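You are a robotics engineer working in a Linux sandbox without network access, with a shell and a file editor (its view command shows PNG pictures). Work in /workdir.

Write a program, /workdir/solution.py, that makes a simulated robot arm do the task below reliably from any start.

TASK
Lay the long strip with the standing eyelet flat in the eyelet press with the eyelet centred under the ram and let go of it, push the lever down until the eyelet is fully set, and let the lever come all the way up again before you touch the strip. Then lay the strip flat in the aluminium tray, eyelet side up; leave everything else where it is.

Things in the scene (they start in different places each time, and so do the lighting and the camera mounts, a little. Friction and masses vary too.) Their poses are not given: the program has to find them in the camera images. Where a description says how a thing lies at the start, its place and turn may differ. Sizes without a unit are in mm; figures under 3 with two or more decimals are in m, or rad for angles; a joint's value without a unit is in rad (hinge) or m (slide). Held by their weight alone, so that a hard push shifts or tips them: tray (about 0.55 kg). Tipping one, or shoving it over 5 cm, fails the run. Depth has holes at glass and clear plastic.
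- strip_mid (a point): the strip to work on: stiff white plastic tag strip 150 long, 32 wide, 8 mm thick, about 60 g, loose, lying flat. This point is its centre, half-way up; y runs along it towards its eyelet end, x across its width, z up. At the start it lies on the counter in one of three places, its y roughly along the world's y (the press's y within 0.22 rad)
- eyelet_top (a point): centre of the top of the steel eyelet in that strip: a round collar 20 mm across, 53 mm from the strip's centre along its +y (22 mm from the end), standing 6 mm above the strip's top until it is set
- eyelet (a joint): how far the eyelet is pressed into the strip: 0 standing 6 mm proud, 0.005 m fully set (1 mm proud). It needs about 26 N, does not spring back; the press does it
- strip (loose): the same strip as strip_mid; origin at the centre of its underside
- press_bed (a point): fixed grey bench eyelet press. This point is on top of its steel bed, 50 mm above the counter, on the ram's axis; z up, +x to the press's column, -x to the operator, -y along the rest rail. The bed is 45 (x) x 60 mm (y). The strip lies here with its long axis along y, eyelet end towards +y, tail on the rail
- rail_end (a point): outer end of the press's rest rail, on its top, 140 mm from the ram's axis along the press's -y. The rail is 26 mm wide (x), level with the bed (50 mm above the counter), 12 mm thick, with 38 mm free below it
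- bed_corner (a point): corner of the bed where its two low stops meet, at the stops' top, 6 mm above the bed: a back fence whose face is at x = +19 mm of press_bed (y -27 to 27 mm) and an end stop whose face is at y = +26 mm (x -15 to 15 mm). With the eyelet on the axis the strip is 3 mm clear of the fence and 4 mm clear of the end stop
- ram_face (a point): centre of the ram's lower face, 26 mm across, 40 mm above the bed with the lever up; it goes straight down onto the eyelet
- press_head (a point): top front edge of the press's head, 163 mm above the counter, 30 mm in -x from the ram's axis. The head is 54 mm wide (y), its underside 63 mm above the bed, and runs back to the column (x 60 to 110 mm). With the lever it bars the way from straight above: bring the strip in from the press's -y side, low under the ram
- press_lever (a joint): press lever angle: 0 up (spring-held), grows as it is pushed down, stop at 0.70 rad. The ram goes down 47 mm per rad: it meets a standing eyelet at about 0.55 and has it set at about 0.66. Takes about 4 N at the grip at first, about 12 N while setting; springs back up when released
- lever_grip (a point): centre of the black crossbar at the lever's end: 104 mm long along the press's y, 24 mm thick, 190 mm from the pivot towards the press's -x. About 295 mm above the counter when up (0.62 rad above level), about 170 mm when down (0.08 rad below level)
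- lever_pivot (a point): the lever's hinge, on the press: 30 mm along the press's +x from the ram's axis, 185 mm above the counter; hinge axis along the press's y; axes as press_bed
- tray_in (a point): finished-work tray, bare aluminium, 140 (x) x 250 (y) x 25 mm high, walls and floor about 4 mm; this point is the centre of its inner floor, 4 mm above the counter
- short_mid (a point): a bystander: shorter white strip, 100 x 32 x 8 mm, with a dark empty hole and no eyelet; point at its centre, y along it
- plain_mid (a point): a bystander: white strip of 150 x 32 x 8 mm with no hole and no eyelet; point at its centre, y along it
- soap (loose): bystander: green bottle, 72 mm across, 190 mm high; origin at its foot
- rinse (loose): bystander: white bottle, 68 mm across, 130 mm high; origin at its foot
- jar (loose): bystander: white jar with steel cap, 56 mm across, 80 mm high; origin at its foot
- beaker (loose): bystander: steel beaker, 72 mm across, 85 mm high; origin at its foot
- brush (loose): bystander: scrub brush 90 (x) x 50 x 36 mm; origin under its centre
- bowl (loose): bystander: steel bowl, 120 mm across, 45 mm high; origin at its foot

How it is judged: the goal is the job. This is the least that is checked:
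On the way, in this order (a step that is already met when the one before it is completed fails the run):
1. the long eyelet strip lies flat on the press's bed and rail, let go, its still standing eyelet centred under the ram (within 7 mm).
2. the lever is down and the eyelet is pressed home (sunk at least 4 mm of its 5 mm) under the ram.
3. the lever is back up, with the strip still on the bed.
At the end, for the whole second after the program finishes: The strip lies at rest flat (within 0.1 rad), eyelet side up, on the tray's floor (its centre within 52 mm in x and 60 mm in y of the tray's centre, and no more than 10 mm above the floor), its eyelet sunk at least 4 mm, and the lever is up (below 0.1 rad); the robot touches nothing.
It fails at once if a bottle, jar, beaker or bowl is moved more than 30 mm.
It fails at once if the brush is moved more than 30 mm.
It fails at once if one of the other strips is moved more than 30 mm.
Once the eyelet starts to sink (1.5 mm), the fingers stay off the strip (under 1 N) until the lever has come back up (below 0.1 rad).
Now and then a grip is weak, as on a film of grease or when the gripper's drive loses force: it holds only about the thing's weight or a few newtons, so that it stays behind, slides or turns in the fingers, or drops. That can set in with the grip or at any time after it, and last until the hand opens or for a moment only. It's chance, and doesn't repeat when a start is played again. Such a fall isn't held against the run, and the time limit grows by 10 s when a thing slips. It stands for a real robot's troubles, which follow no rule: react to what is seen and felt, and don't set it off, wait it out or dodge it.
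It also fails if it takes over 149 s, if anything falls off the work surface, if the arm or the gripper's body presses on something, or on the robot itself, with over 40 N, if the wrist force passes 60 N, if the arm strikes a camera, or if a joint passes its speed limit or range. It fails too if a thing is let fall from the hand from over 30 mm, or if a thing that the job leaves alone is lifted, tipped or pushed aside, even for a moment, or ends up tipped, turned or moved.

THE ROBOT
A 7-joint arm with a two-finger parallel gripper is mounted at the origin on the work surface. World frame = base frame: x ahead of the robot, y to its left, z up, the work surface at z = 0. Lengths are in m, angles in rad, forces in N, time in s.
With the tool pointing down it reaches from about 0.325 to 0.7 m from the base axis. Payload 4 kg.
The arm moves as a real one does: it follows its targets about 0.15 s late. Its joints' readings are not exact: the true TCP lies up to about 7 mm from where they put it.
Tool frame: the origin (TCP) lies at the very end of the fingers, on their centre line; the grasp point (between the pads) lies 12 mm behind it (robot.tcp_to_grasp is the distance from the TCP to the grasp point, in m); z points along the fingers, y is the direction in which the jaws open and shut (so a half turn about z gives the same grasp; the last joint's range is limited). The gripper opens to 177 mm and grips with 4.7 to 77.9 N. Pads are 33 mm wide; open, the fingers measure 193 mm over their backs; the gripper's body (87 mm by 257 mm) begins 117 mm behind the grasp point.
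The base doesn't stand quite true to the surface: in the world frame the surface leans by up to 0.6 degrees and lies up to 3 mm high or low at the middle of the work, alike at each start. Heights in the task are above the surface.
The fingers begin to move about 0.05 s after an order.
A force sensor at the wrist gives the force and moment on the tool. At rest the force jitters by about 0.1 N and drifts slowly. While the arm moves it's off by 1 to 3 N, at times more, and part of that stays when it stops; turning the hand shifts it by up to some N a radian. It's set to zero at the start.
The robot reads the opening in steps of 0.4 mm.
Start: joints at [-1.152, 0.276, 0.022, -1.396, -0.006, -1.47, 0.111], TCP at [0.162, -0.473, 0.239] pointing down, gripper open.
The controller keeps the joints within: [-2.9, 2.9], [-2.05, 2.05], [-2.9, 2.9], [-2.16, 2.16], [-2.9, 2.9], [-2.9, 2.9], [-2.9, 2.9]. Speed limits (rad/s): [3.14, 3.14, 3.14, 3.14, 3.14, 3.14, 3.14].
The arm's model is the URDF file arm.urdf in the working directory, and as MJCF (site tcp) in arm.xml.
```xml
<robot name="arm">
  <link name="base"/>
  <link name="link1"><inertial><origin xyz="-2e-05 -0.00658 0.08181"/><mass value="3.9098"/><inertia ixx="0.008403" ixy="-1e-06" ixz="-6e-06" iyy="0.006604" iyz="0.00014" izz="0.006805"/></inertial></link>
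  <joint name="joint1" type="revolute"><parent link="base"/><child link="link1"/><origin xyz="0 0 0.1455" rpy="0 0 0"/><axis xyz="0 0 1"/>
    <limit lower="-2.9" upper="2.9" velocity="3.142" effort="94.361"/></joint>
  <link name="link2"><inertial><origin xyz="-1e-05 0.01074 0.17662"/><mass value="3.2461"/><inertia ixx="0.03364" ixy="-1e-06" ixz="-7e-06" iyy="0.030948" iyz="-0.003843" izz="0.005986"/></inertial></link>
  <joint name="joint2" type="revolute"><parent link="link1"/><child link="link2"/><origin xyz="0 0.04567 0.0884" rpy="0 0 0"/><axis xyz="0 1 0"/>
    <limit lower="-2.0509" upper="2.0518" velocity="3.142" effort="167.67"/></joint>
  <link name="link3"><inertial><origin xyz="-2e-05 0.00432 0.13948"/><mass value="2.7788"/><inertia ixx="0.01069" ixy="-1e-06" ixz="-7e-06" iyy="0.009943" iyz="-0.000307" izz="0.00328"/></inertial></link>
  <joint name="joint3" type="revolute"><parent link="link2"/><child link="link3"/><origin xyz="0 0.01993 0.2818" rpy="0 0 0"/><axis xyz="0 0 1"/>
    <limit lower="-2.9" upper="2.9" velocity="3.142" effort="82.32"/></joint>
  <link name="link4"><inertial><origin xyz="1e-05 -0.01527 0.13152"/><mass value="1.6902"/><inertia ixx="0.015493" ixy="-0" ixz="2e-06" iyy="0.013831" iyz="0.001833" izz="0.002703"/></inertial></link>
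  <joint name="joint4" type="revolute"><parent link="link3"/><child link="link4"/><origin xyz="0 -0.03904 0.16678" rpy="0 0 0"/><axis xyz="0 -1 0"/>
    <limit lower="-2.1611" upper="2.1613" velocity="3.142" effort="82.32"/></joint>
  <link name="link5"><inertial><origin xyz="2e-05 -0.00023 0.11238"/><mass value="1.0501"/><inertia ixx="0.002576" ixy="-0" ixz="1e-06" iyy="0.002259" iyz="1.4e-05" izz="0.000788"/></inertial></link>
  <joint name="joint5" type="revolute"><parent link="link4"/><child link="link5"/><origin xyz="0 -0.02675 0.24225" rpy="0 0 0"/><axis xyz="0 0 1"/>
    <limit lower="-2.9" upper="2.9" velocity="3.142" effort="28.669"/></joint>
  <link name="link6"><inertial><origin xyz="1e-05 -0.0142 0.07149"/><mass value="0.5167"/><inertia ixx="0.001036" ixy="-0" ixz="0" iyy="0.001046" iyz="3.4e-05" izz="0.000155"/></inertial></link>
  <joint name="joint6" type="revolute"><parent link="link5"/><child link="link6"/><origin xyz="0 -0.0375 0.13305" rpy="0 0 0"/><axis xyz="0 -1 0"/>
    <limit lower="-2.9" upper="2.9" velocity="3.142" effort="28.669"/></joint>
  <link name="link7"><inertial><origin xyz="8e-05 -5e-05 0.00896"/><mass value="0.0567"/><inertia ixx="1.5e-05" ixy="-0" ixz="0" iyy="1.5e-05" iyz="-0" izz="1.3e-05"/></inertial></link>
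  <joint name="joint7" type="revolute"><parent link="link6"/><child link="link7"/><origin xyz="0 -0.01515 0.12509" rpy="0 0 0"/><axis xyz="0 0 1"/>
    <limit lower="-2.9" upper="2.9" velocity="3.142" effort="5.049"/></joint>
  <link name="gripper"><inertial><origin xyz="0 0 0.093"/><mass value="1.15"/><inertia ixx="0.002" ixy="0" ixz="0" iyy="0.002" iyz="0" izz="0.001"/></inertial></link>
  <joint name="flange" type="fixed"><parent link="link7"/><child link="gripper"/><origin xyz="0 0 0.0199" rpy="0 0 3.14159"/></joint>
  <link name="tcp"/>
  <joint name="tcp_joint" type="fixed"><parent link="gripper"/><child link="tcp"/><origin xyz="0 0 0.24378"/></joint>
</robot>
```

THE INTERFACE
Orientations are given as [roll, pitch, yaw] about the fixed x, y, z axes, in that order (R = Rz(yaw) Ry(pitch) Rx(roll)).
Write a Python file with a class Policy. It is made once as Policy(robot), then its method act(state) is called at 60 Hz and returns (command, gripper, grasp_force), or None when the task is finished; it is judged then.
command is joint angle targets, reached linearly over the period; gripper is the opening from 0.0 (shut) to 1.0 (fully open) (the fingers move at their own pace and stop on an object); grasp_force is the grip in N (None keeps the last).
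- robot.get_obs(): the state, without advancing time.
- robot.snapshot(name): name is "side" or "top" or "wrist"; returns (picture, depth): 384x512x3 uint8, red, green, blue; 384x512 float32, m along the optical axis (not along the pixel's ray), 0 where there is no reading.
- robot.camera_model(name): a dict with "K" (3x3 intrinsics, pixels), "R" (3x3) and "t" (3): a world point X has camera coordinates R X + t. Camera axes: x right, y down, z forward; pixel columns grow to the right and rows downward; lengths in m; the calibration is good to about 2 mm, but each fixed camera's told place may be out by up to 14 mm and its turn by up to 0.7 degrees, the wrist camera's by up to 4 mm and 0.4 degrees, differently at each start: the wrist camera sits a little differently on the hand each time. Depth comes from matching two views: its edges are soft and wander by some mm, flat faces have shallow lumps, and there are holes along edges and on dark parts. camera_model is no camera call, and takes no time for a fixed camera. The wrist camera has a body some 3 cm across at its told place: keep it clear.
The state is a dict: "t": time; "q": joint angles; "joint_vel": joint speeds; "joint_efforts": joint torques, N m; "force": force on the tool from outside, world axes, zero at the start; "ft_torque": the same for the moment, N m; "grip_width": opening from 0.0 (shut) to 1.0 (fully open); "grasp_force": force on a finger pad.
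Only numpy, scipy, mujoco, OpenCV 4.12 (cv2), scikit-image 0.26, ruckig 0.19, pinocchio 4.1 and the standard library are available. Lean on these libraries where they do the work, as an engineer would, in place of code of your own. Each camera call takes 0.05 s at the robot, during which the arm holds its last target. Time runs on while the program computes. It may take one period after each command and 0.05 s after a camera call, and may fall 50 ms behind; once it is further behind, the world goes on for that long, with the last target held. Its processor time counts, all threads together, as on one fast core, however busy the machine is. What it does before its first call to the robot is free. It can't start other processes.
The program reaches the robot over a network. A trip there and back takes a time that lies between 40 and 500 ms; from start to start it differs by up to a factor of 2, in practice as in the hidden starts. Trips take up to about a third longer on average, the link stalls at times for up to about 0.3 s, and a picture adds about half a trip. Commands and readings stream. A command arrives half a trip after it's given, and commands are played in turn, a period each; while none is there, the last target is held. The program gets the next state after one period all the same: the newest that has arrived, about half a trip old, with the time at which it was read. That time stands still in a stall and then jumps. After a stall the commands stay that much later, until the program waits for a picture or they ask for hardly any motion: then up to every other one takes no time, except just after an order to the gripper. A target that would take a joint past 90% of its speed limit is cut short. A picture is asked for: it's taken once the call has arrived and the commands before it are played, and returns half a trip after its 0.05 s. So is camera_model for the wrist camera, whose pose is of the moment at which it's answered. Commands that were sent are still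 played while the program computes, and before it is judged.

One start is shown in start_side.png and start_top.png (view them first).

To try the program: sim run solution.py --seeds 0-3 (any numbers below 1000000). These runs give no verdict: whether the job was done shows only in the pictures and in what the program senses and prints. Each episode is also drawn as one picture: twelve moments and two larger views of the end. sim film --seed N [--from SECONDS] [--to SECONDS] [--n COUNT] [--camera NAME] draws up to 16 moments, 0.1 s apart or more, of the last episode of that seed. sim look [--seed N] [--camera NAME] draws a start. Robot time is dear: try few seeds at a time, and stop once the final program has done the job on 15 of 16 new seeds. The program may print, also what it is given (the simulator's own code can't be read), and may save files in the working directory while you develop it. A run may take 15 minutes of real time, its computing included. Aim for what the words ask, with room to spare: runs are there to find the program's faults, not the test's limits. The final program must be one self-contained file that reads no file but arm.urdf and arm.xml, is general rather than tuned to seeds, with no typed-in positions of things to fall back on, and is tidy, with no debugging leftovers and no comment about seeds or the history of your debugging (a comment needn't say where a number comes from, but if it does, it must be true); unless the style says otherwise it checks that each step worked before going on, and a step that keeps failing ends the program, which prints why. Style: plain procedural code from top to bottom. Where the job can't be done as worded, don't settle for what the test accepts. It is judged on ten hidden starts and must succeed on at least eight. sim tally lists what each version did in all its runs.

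View /workdir/start_side.png

View /workdir/start_top.png

```bash
cd /workdir; ls -la; cat arm.xml; sim --help; nproc; which python python3
```

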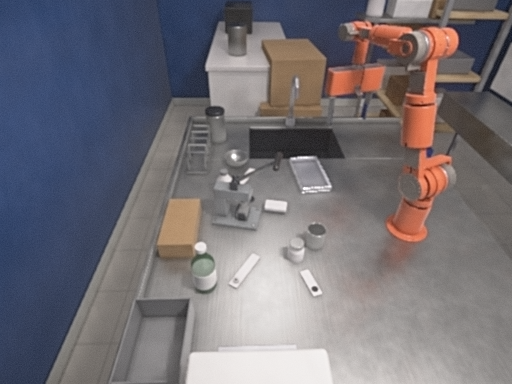

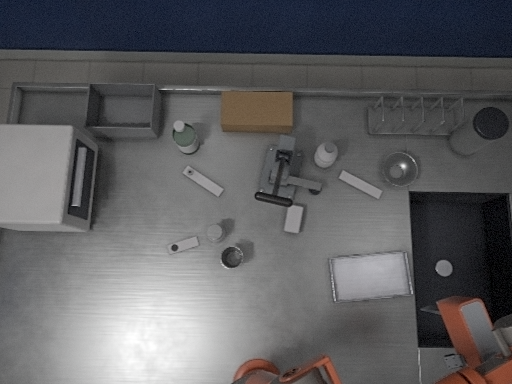

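```text
total 548
drwxr-xr-x  3 agent agent   4096 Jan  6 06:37 .
drwxr-xr-x 23 root  root    4096 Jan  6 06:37 ..
-rw-r--r--  1 agent agent   3474 Jan  1  1970 arm.urdf
-rw-r--r--  1 agent agent   2416 Jan  1  1970 arm.xml
drwxr-xr-x  2 agent agent   4096 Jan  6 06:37 pics
-rw-r--r--  1 agent agent 271361 Jan  1  1970 start_side.png
-rw-r--r--  1 agent agent 263940 Jan  1  1970 start_top.png
<mujoco model="arm">
  <compiler angle="radian" eulerseq="XYZ"/>
  <worldbody>
    <body name="link1" pos="0 0 0.1455" euler="0 0 0">
      <joint name="joint1" axis="0 0 1" range="-2.9 2.9" armature="0.491"/>
      <inertial pos="-2e-05 -0.00658 0.08181" mass="3.9098" fullinertia="0.008403 0.006604 0.006805 -1e-06 -6e-06 0.00014"/>
      <body name="link2" pos="0 0.04567 0.0884" euler="0 0 0">
        <joint name="joint2" axis="0 1 0" range="-2.0509 2.0518" armature="0.899"/>
        <inertial pos="-1e-05 0.01074 0.17662" mass="3.2461" fullinertia="0.03364 0.030948 0.005986 -1e-06 -7e-06 -0.003843"/>
        <body name="link3" pos="0 0.01993 0.2818" euler="0 0 0">
          <joint name="joint3" axis="0 0 1" range="-2.9 2.9" armature="0.234"/>
          <inertial pos="-2e-05 0.00432 0.13948" mass="2.7788" fullinertia="0.01069 0.009943 0.00328 -1e-06 -7e-06 -0.000307"/>
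          <body name="link4" pos="0 -0.03904 0.16678" euler="0 0 0">
            <joint name="joint4" axis="0 -1 0" range="-2.1611 2.1613" armature="0.274"/>
            <inertial pos="1e-05 -0.01527 0.13152" mass="1.6902" fullinertia="0.015493 0.013831 0.002703 -0 2e-06 0.001833"/>
            <body name="link5" pos="0 -0.02675 0.24225" euler="0 0 0">
              <joint name="joint5" axis="0 0 1" range="-2.9 2.9" armature="0.0426"/>
              <inertial pos="2e-05 -0.00023 0.11238" mass="1.0501" fullinertia="0.002576 0.002259 0.000788 -0 1e-06 1.4e-05"/>
              <body name="link6" pos="0 -0.0375 0.13305" euler="0 0 0">
                <joint name="joint6" axis="0 -1 0" range="-2.9 2.9" armature="0.0416"/>
                <inertial pos="1e-05 -0.0142 0.07149" mass="0.5167" fullinertia="0.001036 0.001046 0.000155 -0 0 3.4e-05"/>
                <body name="link7" pos="0 -0.01515 0.12509" euler="0 0 0">
                  <joint name="joint7" axis="0 0 1" range="-2.9 2.9" armature="0.0058"/>
                  <inertial pos="8e-05 -5e-05 0.00896" mass="0.0567" fullinertia="1.5e-05 1.5e-05 1.3e-05 -0 0 -0"/>
                  <body name="gripper" pos="0 0 0.0199" euler="0 0 3.14159">
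                    <inertial pos="0 0 0.093" mass="1.15" diaginertia="0.002 0.002 0.001"/>
                    <site name="tcp" pos="0 0 0.24378"/>
                  </body>
                </body>
              </body>
            </body>
          </body>
        </body>
      </body>
    </body>
  </worldbody>
</mujoco>usage: sim [-h] {run,look,film,tally} ...

positional arguments:
  {run,look,film,tally}

options:
  -h, --help            show this help message and exit
4
/bin/python
/bin/python3
```

```bash
cd /workdir; for c in run look film tally; do sim $c --help; done; ls pics; python -V; pip list 2>/dev/null
```

```bash
cd /workdir; for s in 1 2 3 4; do sim look --seed $s --camera top; done; sim look --seed 1 --camera wrist; ls pics
```

```text
usage: sim run [-h] [--seeds SEEDS] [--film] program

positional arguments:
  program

options:
  -h, --help     show this help message and exit
  --seeds SEEDS
  --film
usage: sim look [-h] [--seed SEED] [--camera CAMERA]

options:
  -h, --help       show this help message and exit
  --seed SEED
  --camera CAMERA
usage: sim film [-h] [--seed SEED] [--from START] [--to STOP] [--n N]
                [--camera CAMERA]

options:
  -h, --help       show this help message and exit
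  --seed SEED
  --from START
  --to STOP
  --n N
  --camera CAMERA
usage: sim tally [-h] [program]

positional arguments:
  program

options:
  -h, --help  show this help message and exit
Python 3.13.15
```

```text
picture: /workdir/pics/look_1.png
picture: /workdir/pics/look_2.png
picture: /workdir/pics/look_3.png
picture: /workdir/pics/look_4.png
picture: /workdir/pics/look_5.png
look_1.png
look_2.png
look_3.png
look_4.png
look_5.png
```

```bash
cd /workdir; python -c "
import cv2,numpy as np
im=[cv2.imread(f'pics/look_{i}.png') for i in range(1,6)]
print([i.shape for i in im])
cv2.imwrite('m.png',np.vstack([np.hstack(im[:2]),np.hstack(im[2:4])]))"
```

View /workdir/m.png

View /workdir/pics/look_5.png

```text
[(384, 512, 3), (384, 512, 3), (384, 512, 3), (384, 512, 3), (384, 512, 3)]
```

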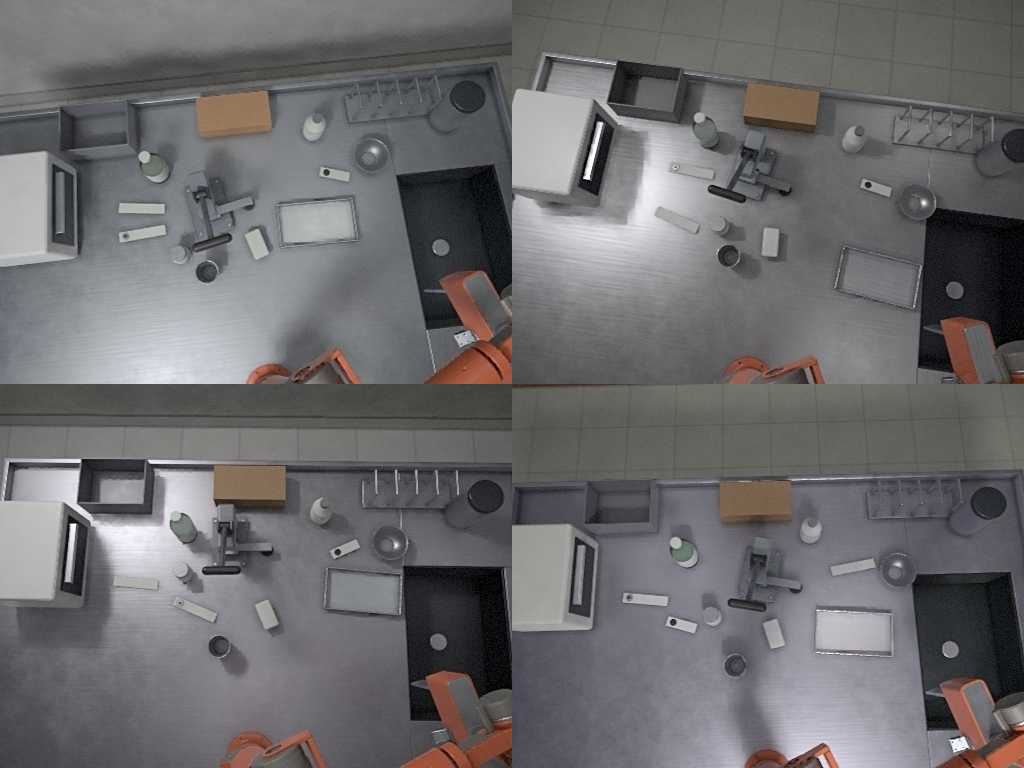

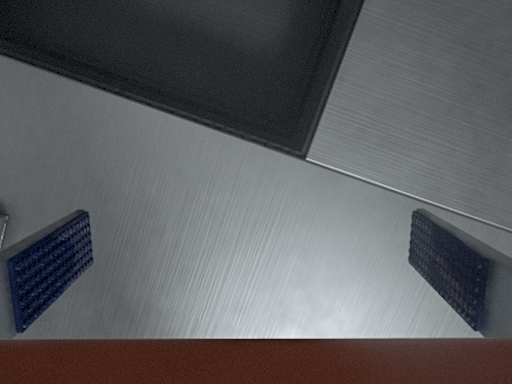

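```bash
cd /workdir; mkdir -p data dev; cat > dev/grab.py <<'E'
import numpy as np, pickle, time, os
class Policy:
    def __init__(s, robot):
        s.r=robot
        d={}
        d['obs']=robot.get_obs()
        print([a for a in dir(robot) if not a.startswith('_')], robot.tcp_to_grasp)
        for n in ('top','side','wrist'):
            d[n]=robot.snapshot(n)+(robot.camera_model(n),)
            print(n, robot.get_obs()['t'])
        k=len(os.listdir('data'))
        pickle.dump(d,open(f'data/s{k}_{os.getpid()}.pkl','wb'))
        print(d['obs'])
        for n in ('top','side','wrist'): print(n,d[n][2])
    def act(s,st): return None
E
sim run dev/grab.py --seeds 0-0; ls data
```

```text
seed 0: ran (4.14 s)
  peaks (forces smoothed over 0.04 s; joint_speed as a share of its limit): {'wrist_N': 0.68, 'joint_speed': 0.0}
  printed:
    ['IKError', 'camera_model', 'get_obs', 'snapshot', 'tcp_to_grasp'] 0.0115
    top 0.5167
    side 1.3417
    wrist 2.6
    {'t': 0.0, 'q': array([-1.15377002,  0.27972515,  0.02604943, -1.40004248, -0.00402744,
           -1.46779496,  0.11208799]), 'joint_vel': array([-0.00161229,  0.00262813, -0.00087662, -0.00338398,  0.0025032 ,
            0.00532642,  0.00056033]), 'joint_efforts': array([  0.22526029, -21.60845662,  -0.84831982,  11.70355704,
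            -0.99105202,   0.03722213,   0.0579817 ]), 'force': array([0., 0., 0.]), 'ft_torque': array([-0.00344663, -0.00222941, -0.00518428]), 'grasp_force': 0.0, 'grip_width': 1.0001634723788049}
    top {'K': array([[399.32670818,   0.        , 260.08795723],
           [  0.        , 399.32670818, 191.3559828 ],
           [  0.        ,   0.        ,   1.        ]]), 'R': array([[ 1.63057927e-02, -9.99857180e-01,  4.44308362e-03],
           [-9.77696608e-01, -1.68746577e-02, -2.09343230e-01],
           [ 2.09388307e-01, -9.30480476e-04, -9.77832128e-01]]), 't': array([-0.03059529,  0.59574766,  1.22082355])}
    side {'K': array([[322.27814678,   0.        , 260.51580141],
           [  0.        , 322.27814678, 187.50524573],
           [  0.        ,   0.        ,   1.        ]]), 'R': array([[-0.99857265,  0.05302455,  0.00640831],
           [ 0.02772748,  0.61720213, -0.78631592],
           [-0.04564927, -0.78501588, -0.6177914 ]]), 't': array([0.56770614, 0.13603298, 1.27753796])}
    wrist {'K': array([[414.80358326,   0.        , 255.95728589],
           [  0.        , 414.80358326, 191.92444055],
           [  0.        ,   0.        ,   1.        ]]), 'R': array([[-0.94599119, -0.3241833 , -0.00241768],
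           [-0.31694484,  0.92324932,  0.21715583],
           [-0.06816617,  0.20619377, -0.97613396]]), 't': array([0.00138912, 0.45942875, 0.57116891])}
1 run
s0_1185.pkl
```

```bash
cd /workdir; sed -i '/print(/d' dev/grab.py; sed -i '/for n in (.top.,.side.,.wrist.): /d' dev/grab.py; sed -i "s#data/s{k}_{os.getpid()}.pkl#data/s{k}.pkl#" dev/grab.py; mv data/s0* data/s0.pkl; cat dev/grab.py;  for s in 1 2 3 4 5 6 7 8 9 10 11; do sim run dev/grab.py --seeds $s | head -1; done; ls data
```

```text
import numpy as np, pickle, time, os
class Policy:
    def __init__(s, robot):
        s.r=robot
        d={}
        d['obs']=robot.get_obs()
        for n in ('top','side','wrist'):
            d[n]=robot.snapshot(n)+(robot.camera_model(n),)
        k=len(os.listdir('data'))
        pickle.dump(d,open(f'data/s{k}.pkl','wb'))
    def act(s,st): return None
seed 1: ran (4.31 s)
seed 2: ran (3.79 s)
seed 3: ran (3.7 s)
seed 4: ran (3.48 s)
seed 5: ran (3.46 s)
seed 6: ran (4.14 s)
seed 7: ran (3.56 s)
seed 8: ran (4.42 s)
seed 9: ran (3.23 s)
seed 10: ran (4.24 s)
seed 11: ran (4.13 s)
s0.pkl
s1.pkl
s10.pkl
s11.pkl
s2.pkl
s3.pkl
s4.pkl
s5.pkl
s6.pkl
s7.pkl
s8.pkl
s9.pkl
```

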